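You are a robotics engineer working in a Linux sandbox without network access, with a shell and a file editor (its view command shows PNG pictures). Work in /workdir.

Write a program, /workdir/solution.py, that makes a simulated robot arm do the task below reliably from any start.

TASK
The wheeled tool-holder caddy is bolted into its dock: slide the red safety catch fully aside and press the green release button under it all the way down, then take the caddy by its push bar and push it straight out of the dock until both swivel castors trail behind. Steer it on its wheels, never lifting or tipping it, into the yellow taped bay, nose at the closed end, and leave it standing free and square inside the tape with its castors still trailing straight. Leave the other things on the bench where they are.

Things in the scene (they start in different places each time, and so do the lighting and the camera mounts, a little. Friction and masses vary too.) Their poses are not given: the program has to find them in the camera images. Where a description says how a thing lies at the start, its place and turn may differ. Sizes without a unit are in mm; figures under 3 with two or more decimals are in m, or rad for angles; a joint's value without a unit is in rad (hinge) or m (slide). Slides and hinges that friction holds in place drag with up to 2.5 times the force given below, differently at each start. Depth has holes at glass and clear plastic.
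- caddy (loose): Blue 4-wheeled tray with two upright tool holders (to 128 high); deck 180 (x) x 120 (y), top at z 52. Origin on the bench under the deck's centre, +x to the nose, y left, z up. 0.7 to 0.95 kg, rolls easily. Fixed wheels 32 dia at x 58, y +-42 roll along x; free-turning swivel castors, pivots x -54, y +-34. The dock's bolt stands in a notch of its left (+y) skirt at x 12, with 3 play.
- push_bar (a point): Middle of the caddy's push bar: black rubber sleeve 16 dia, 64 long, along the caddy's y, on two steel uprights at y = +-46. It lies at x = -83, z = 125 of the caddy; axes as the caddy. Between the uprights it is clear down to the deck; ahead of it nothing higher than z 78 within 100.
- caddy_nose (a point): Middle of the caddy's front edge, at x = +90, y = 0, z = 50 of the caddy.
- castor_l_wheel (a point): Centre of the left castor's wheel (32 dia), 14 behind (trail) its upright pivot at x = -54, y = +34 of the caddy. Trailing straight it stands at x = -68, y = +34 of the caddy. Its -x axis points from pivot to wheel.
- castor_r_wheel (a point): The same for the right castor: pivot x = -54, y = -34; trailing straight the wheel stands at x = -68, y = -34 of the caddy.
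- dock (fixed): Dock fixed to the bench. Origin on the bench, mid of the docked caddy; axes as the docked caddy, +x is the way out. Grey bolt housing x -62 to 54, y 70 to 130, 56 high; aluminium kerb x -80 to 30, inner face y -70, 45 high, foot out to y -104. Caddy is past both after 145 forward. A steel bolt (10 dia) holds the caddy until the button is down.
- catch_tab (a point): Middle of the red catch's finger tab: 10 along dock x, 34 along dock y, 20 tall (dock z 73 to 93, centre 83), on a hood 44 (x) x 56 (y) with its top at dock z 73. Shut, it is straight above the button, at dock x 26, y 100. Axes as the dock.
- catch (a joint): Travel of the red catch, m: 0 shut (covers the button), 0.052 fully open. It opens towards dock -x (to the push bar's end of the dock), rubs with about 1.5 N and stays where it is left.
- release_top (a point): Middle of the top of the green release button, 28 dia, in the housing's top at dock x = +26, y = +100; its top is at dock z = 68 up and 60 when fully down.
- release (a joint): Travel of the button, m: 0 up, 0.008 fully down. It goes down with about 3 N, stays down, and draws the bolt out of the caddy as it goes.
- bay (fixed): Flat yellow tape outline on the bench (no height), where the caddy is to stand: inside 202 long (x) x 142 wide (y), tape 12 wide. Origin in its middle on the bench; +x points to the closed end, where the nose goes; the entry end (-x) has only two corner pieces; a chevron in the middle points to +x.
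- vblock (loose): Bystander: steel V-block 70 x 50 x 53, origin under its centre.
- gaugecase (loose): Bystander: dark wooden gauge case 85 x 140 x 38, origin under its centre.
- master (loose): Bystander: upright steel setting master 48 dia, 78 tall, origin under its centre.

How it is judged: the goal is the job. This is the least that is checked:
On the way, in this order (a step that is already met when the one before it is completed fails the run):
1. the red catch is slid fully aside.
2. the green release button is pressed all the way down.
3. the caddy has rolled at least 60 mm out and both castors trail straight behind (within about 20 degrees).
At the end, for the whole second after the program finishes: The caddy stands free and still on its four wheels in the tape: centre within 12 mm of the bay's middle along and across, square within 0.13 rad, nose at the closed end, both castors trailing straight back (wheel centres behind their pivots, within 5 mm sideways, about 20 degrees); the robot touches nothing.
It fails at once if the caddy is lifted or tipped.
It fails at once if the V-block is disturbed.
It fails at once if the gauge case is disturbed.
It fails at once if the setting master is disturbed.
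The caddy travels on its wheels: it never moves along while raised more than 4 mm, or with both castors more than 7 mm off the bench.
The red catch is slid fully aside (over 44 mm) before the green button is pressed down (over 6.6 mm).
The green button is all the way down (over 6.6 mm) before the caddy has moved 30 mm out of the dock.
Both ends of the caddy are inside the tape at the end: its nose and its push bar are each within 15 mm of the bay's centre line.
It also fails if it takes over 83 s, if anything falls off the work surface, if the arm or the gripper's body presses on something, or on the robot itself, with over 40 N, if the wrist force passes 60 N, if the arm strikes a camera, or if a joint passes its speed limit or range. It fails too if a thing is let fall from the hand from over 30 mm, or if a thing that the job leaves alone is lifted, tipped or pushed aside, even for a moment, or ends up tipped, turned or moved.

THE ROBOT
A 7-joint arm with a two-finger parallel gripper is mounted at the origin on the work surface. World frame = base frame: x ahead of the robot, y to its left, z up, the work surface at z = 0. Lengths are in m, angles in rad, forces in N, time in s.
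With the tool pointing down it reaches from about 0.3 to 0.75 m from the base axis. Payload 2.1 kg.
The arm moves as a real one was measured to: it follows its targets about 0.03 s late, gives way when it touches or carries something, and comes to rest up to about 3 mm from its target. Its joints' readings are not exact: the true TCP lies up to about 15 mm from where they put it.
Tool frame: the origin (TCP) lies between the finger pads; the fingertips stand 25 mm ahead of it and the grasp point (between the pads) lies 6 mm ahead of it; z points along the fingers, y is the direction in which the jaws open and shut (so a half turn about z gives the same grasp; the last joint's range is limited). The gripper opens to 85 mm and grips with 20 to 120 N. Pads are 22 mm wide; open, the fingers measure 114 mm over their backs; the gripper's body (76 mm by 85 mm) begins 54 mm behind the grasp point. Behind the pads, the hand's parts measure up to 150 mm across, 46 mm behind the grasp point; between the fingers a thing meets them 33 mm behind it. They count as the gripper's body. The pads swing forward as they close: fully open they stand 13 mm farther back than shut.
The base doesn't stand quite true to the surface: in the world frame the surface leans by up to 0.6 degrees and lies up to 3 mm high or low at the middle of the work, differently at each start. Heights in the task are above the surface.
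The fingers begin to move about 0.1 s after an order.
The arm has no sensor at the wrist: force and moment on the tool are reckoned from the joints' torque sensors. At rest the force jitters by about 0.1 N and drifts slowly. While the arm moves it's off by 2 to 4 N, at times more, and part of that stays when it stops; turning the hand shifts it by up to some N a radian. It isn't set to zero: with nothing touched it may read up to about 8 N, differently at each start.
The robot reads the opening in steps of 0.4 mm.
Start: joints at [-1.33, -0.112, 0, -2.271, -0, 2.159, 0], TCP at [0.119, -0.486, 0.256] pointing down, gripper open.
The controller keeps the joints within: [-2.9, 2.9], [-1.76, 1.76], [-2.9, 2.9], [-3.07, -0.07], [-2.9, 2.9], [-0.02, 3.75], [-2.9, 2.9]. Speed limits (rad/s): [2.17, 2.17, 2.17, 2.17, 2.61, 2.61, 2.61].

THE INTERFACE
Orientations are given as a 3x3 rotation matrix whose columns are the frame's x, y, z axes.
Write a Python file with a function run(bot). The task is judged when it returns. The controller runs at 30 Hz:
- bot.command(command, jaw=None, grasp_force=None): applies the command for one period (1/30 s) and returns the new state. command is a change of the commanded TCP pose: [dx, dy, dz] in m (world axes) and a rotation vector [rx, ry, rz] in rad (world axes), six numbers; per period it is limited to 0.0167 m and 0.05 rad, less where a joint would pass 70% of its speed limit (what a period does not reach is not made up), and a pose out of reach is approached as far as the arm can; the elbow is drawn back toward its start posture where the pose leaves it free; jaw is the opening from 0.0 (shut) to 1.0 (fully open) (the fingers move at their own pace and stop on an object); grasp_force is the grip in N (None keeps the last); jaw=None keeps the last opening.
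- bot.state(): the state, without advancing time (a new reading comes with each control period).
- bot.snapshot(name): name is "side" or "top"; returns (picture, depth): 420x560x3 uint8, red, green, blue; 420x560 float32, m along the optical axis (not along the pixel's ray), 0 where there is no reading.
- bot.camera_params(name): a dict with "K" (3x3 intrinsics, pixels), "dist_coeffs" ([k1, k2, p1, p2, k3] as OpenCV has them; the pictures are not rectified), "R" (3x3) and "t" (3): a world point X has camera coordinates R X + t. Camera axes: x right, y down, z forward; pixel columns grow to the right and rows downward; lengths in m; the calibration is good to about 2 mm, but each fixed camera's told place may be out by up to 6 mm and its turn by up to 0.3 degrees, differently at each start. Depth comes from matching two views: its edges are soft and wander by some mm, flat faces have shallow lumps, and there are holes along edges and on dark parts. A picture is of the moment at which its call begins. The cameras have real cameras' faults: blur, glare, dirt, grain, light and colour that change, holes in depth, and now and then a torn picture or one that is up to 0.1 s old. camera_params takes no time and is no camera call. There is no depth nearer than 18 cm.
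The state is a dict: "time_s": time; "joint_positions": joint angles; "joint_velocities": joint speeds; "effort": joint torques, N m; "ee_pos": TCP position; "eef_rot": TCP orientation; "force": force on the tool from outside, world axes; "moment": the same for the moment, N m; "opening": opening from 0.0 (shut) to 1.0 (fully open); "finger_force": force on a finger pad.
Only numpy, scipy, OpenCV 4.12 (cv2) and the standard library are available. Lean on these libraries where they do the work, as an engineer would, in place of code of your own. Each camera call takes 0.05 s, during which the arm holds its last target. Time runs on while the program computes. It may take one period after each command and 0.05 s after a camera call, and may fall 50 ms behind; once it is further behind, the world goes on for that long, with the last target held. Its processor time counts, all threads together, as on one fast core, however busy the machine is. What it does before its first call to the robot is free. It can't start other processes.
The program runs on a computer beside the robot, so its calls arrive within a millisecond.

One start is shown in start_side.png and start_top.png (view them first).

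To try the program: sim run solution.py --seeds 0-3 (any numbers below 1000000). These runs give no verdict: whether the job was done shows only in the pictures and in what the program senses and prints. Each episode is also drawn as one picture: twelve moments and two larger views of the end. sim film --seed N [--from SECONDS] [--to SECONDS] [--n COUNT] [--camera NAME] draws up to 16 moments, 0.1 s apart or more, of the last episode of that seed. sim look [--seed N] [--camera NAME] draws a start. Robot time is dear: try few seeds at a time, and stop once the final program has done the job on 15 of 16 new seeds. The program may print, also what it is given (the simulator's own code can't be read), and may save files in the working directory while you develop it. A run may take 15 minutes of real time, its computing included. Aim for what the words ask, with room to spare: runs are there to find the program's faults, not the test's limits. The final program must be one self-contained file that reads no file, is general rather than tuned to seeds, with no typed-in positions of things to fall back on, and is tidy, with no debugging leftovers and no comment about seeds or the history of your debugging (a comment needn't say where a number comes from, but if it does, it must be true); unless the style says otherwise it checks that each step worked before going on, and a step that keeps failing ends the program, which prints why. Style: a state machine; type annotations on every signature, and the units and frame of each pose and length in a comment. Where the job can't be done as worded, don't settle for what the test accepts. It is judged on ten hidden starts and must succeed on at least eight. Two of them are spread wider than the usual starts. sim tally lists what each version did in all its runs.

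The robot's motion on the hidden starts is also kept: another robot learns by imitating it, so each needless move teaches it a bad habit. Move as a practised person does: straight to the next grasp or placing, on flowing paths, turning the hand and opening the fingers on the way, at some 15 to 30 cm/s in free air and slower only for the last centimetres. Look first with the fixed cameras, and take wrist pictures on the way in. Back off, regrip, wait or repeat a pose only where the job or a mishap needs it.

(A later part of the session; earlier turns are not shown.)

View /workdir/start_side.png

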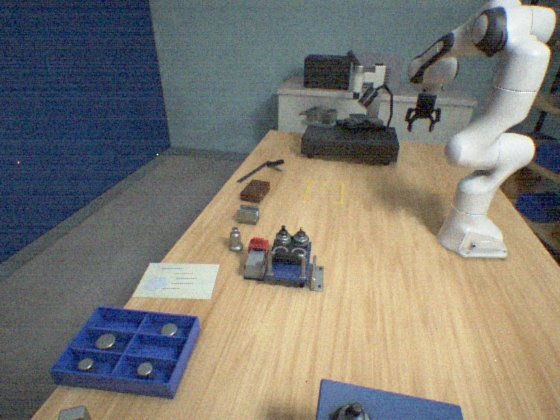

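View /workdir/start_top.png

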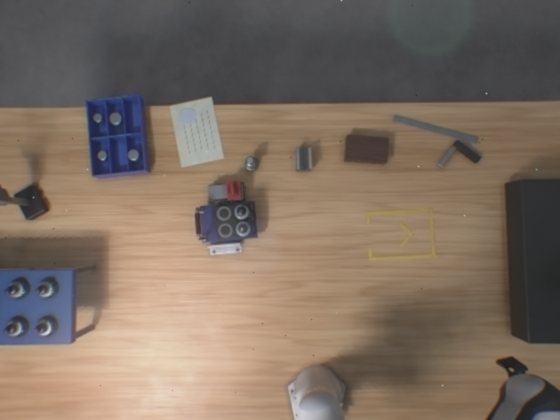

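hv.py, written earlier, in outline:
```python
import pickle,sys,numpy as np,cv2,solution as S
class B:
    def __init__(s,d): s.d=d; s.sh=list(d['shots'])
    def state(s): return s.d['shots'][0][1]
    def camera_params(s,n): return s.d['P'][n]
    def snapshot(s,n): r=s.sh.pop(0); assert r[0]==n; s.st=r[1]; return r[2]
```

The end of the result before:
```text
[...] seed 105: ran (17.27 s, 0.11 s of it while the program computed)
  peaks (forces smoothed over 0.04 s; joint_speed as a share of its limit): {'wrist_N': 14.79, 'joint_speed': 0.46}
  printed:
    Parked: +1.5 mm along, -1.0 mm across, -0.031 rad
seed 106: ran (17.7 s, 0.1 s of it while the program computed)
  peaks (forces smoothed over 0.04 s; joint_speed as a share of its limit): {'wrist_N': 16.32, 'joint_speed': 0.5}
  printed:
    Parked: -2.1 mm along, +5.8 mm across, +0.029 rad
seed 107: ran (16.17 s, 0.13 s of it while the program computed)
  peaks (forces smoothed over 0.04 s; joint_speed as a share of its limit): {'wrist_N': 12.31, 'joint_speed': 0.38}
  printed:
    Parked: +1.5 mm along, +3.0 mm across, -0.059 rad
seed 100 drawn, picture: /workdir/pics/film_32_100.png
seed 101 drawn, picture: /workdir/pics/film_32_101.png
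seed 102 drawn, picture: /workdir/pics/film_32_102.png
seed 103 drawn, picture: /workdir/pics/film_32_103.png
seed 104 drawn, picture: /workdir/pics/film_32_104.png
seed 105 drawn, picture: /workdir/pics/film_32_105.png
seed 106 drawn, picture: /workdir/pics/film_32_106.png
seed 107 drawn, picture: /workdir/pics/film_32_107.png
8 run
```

```bash
cd /workdir; cat > m.py <<'E'
import cv2,numpy as np,sys,glob
rows=[]
for s in sys.argv[1:]:
    im=cv2.imread(sorted(glob.glob(f'pics/film_*_{s}.png'))[-1])
    a=cv2.resize(im[820:1010,190:490],None,fx=2,fy=2,interpolation=cv2.INTER_CUBIC); b=cv2.resize(im[830:925,880:1000],None,fx=4,fy=4,interpolation=cv2.INTER_CUBIC)
    cv2.putText(a,s,(5,25),0,.8,(255,255,255),2); rows.append(np.hstack([a,b]))
cv2.imwrite('o.png',np.vstack([np.hstack(rows[k:k+2]) for k in range(0,len(rows),2)]))
E
python3 m.py 100 101 102 103 104 105 106 107; sim film --seed 106 --from 7.5 --to 15.5 --n 16 --camera side
```

View /workdir/o.png

```text
picture: /workdir/pics/part_0_106.png
```

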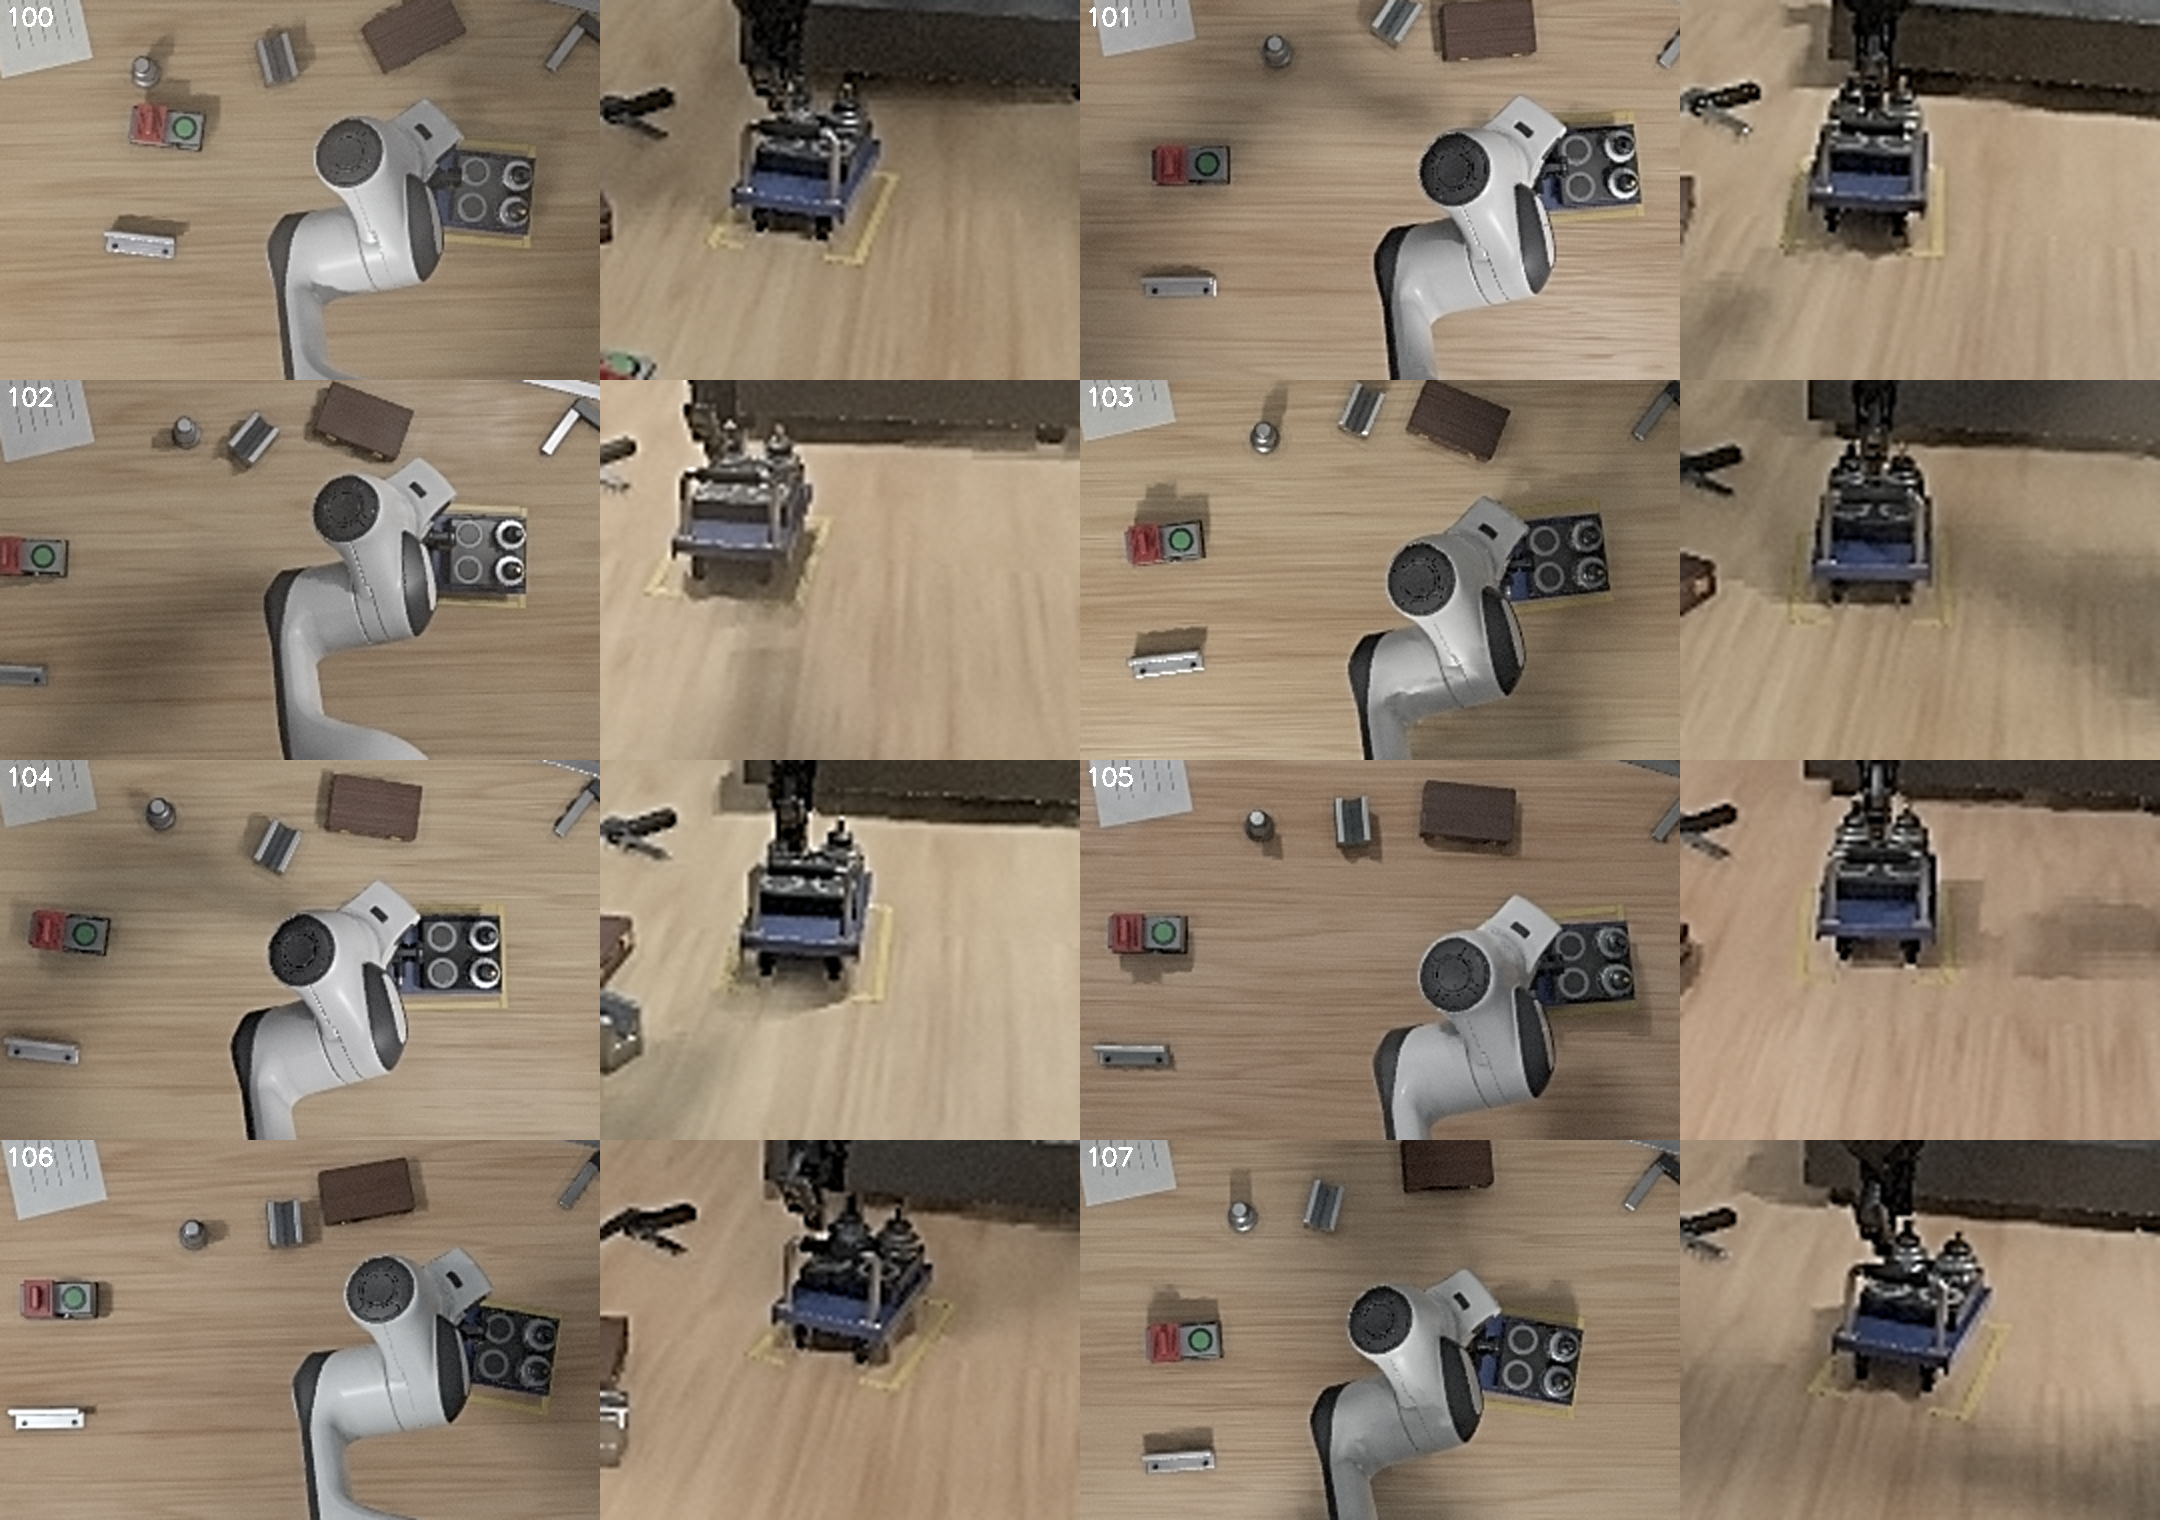

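View /workdir/pics/part_0_106.png

```bash
cd /workdir; cat > t5.py <<'E'
from hv import *
for n in (6,7,8,9,10,12):
    d,b,j=load(n); out=[]
    for k,(c,st,(I,D)) in enumerate(d['shots']):
        if c!='top': continue
        D=np.where(D>0,D,np.nan); R=st['eef_rot']; h=np.arctan2(-R[0,0],R[1,0])
        g=j.dock if k<3 else j.bay if st['opening']>.3 else S.ahead(np.r_[st['ee_pos'][:2],h],.086)
        p,sc=S.align(j.top,S.height_image(j.top,D),S.CADDY,g,.078,(-.03,.11,.08))
        if sc<.9: continue
        X=S.local(p,j.top.cloud(D).reshape(-1,3)); m=(abs(X[:,1])<.045)&(X[:,0]>-.025)&(X[:,0]<.015)&(X[:,2]<.1)
        out.append(round(float(np.median(X[m,2]))*1e3,1))
    print(n,'rack height: docked',out[:3],'moving',out[3:5],'held',out[5:-3],'free',out[-3:])
E
python3 t5.py; sim run solution.py --seeds 108-115 | grep -v drawn; python3 m.py 108 109 110 111 112 113 114 115; sim tally
```

View /workdir/o.png

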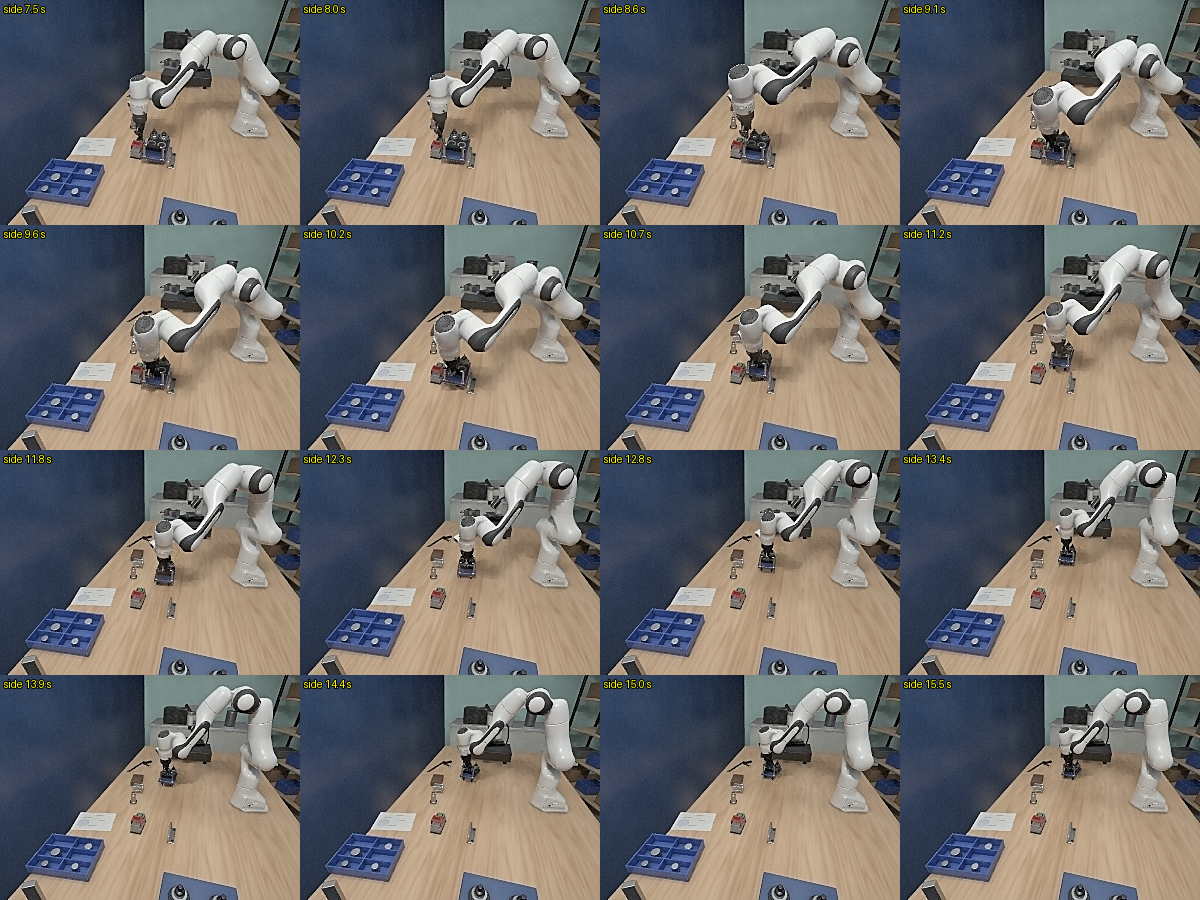

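```text
6 rack height: docked [78.5, 77.8, 78.8] moving [79.1, 79.2] held [79.8, 79.9, 79.7] free [78.7, 78.7, 78.1]
7 rack height: docked [79.0, 78.8, 78.9] moving [78.1, 78.0] held [78.2, 78.3, 78.5] free [77.1, 77.3, 78.2]
8 rack height: docked [78.4, 77.8, 77.6] moving [78.4, 77.6] held [78.8, 78.9, 78.6] free [79.0, 78.4, 78.3]
9 rack height: docked [78.3, 78.3, 77.9] moving [78.5, 78.8] held [79.5, 78.4, 79.9] free [78.1, 78.2, 78.7]
10 rack height: docked [79.4, 78.8, 78.1] moving [79.4, 78.7] held [79.6, 78.6, 79.9] free [77.0, 78.6, 78.5]
12 rack height: docked [78.7, 78.9, 78.6] moving [78.5, nan] held [] free [79.1, 78.2, 79.2]
seed 108: ran (16.24 s, 0.14 s of it while the program computed)
  peaks (forces smoothed over 0.04 s; joint_speed as a share of its limit): {'wrist_N': 13.76, 'joint_speed': 0.39}
  printed:
    Parked: +0.5 mm along, +2.4 mm across, -0.014 rad
seed 109: ran (16.38 s, 0.15 s of it while the program computed)
  peaks (forces smoothed over 0.04 s; joint_speed as a share of its limit): {'wrist_N': 13.3, 'joint_speed': 0.39}
  printed:
    Parked: +0.5 mm along, +0.8 mm across, -0.029 rad
seed 110: ran (15.57 s, 0.17 s of it while the program computed)
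  peaks (forces smoothed over 0.04 s; joint_speed as a share of its limit): {'wrist_N': 13.87, 'joint_speed': 0.38}
  printed:
    Parked: +0.7 mm along, +0.3 mm across, -0.012 rad
seed 111: ran (16.71 s, 0.17 s of it while the program computed)
  peaks (forces smoothed over 0.04 s; joint_speed as a share of its limit): {'wrist_N': 13.1, 'joint_speed': 0.38}
  printed:
    Parked: +2.6 mm along, -1.5 mm across, +0.042 rad
seed 112: ran (16.76 s, 0.09 s of it while the program computed)
  peaks (forces smoothed over 0.04 s; joint_speed as a share of its limit): {'wrist_N': 16.12, 'joint_speed': 0.49}
  printed:
    Parked: -0.3 mm along, -5.2 mm across, -0.016 rad
seed 113: ran (16.27 s, 0.11 s of it while the program computed)
  peaks (forces smoothed over 0.04 s; joint_speed as a share of its limit): {'wrist_N': 17.13, 'joint_speed': 0.36}
  printed:
    Parked: -0.7 mm along, +2.3 mm across, -0.018 rad
seed 114: ran (16.55 s, 0.12 s of it while the program computed)
  peaks (forces smoothed over 0.04 s; joint_speed as a share of its limit): {'wrist_N': 14.98, 'joint_speed': 0.38}
  printed:
    Parked: +2.8 mm along, +1.7 mm across, -0.021 rad
seed 115: ran (16.66 s, 0.09 s of it while the program computed)
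  peaks (forces smoothed over 0.04 s; joint_speed as a share of its limit): {'wrist_N': 13.76, 'joint_speed': 0.37}
  printed:
    Parked: +2.7 mm along, +2.0 mm across, -0.017 rad
8 run
version 1, cap.py: 10 runs, on seeds 0-9; peak wrist force 0 N, highest fall 0 mm, largest shift of a thing to be left alone 0 mm
version 2, ex1.py: 1 runs, on seeds 1; peak wrist force 1 N, highest fall 0 mm, largest shift of a thing to be left alone 0 mm
version 3, dev.py: 1 runs, on seeds 2; peak wrist force 14 N, highest fall 0 mm, largest shift of a thing to be left alone 0 mm
version 4, dev.py: 1 runs, on seeds 2; peak wrist force 22 N, highest fall 0 mm, largest shift of a thing to be left alone 0 mm
version 5, dev.py: 4 runs, on seeds 0-3; peak wrist force 16 N, highest fall 0 mm, largest shift of a thing to be left alone 0 mm
version 6, dev.py: 5 runs, on seeds 4-8; peak wrist force 16 N, highest fall 0 mm, largest shift of a thing to be left alone 0 mm
version 7, f1.py: 1 runs, on seeds 6; peak wrist force 24 N, highest fall 0 mm, largest shift of a thing to be left alone 0 mm
version 8, f2.py: 1 runs, on seeds 7; peak wrist force 14 N, highest fall 0 mm, largest shift of a thing to be left alone 0 mm
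version 9, solution.py as it stands: 16 runs, on seeds 100-115; peak wrist force 17 N, highest fall 0 mm, largest shift of a thing to be left alone 0 mm
numpy/_core/fromnumeric.py:3860: RuntimeWarning: Mean of empty slice.
  return _methods._mean(a, axis=axis, dtype=dtype,
numpy/_core/_methods.py:144: RuntimeWarning: invalid value encountered in scalar divide
  ret = ret.dtype.type(ret / rcount)
```

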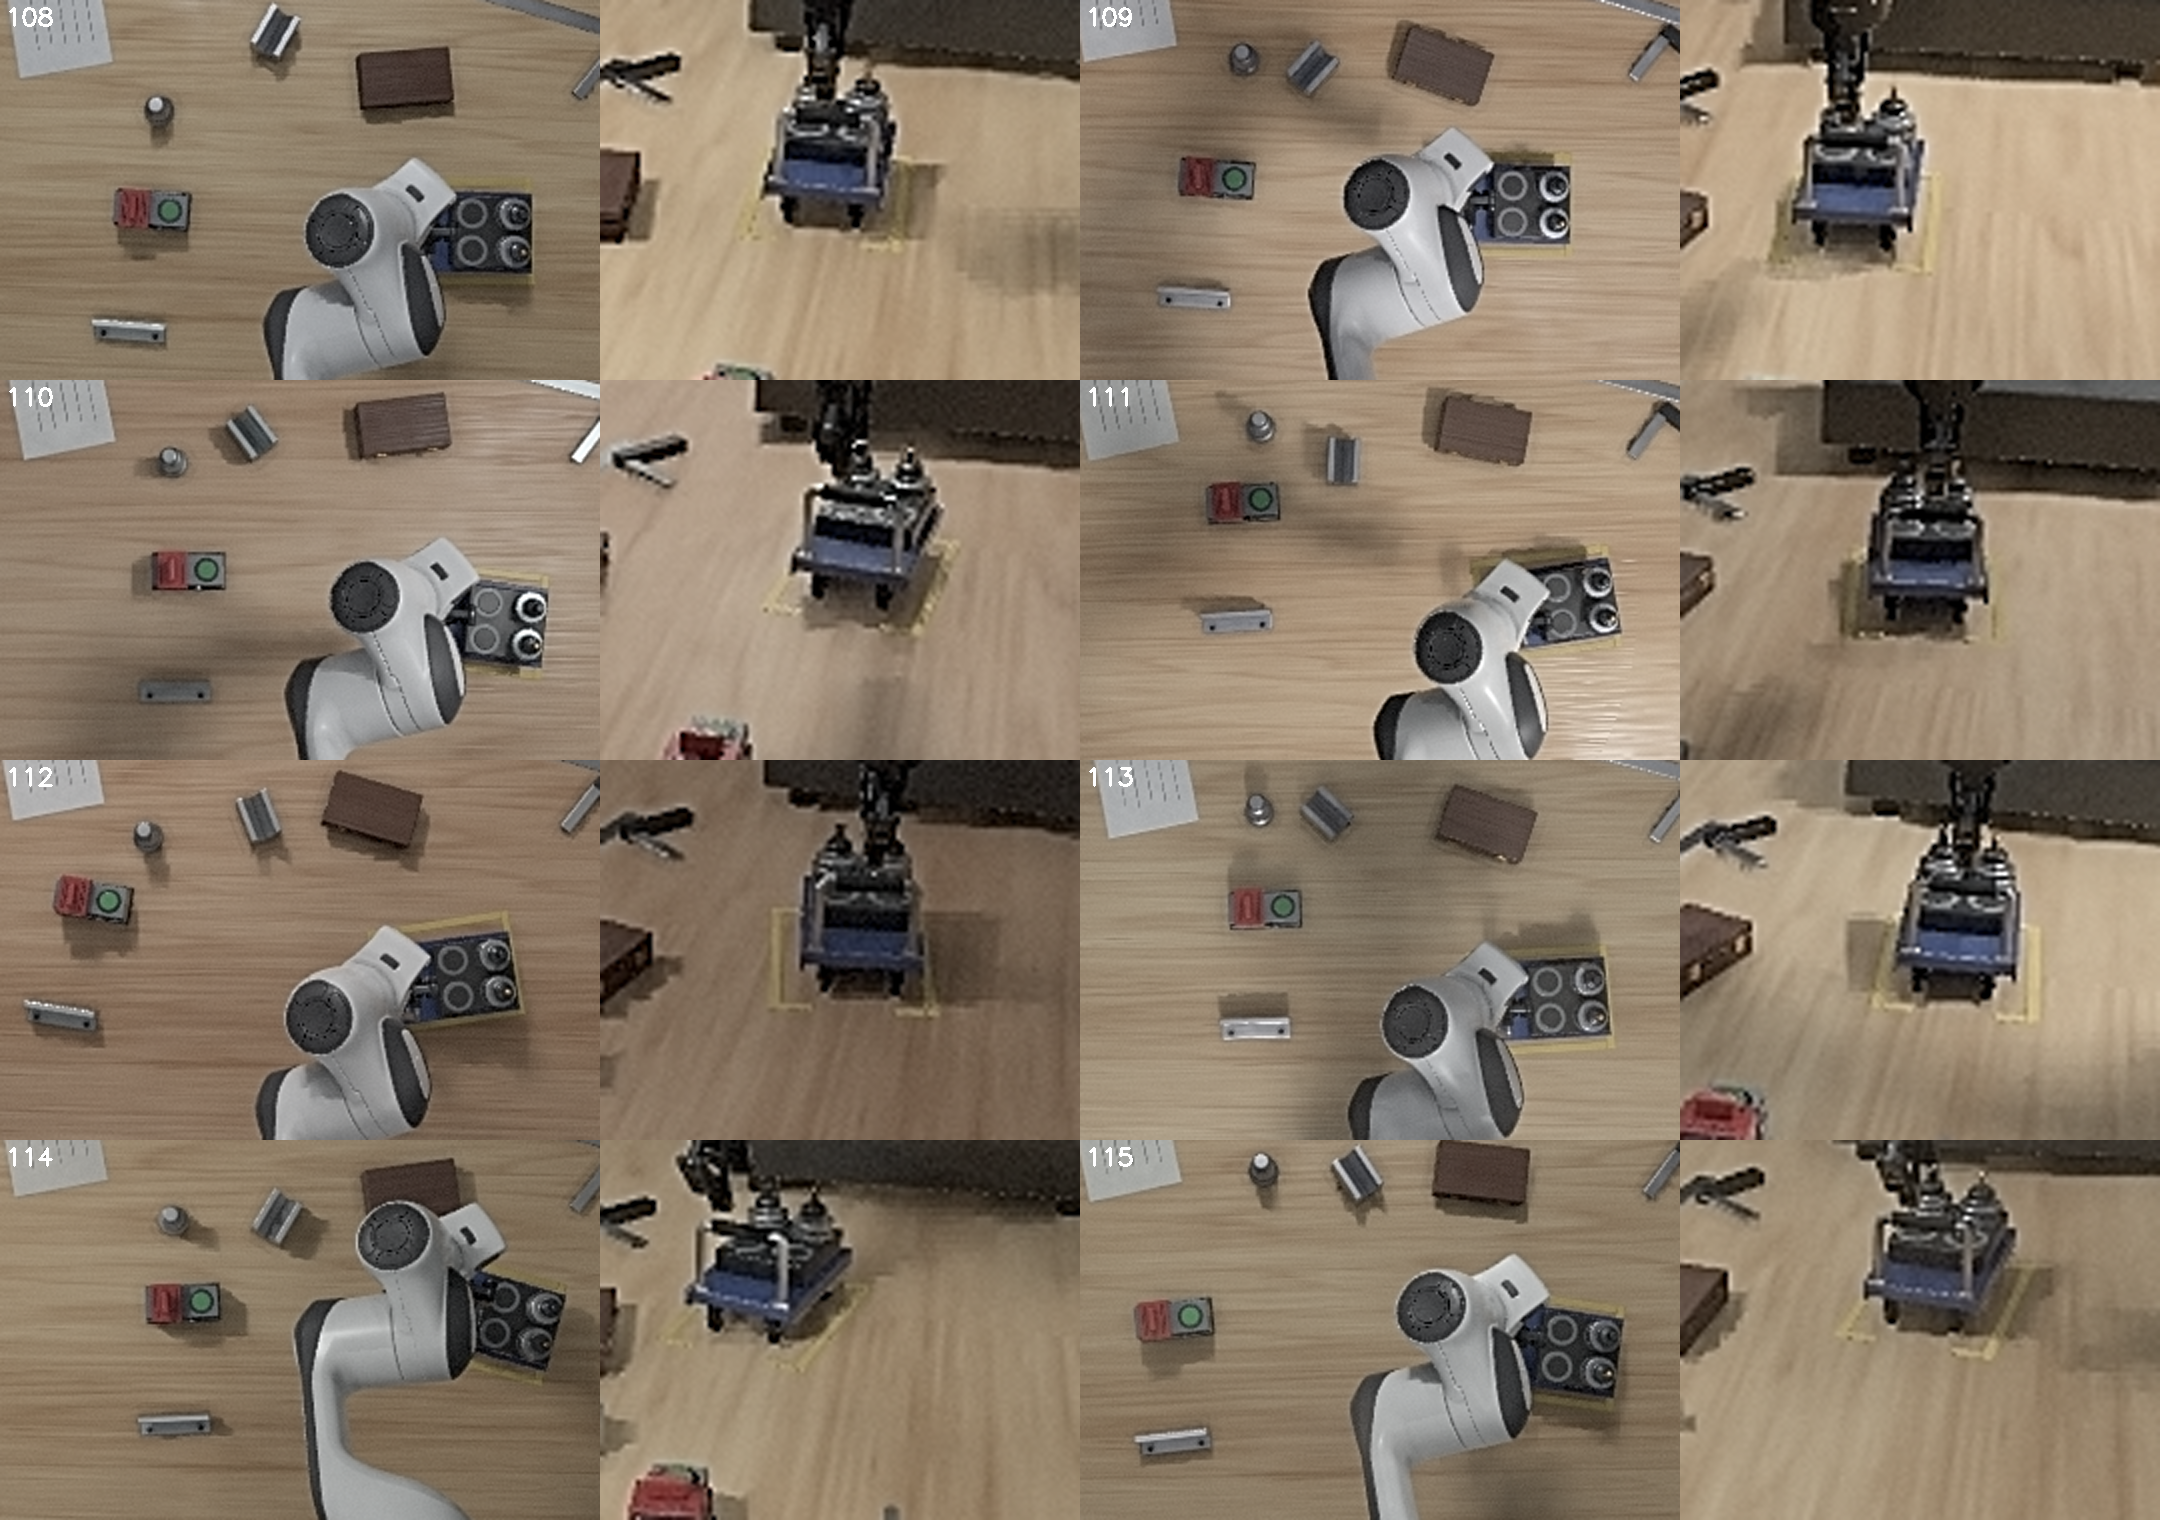

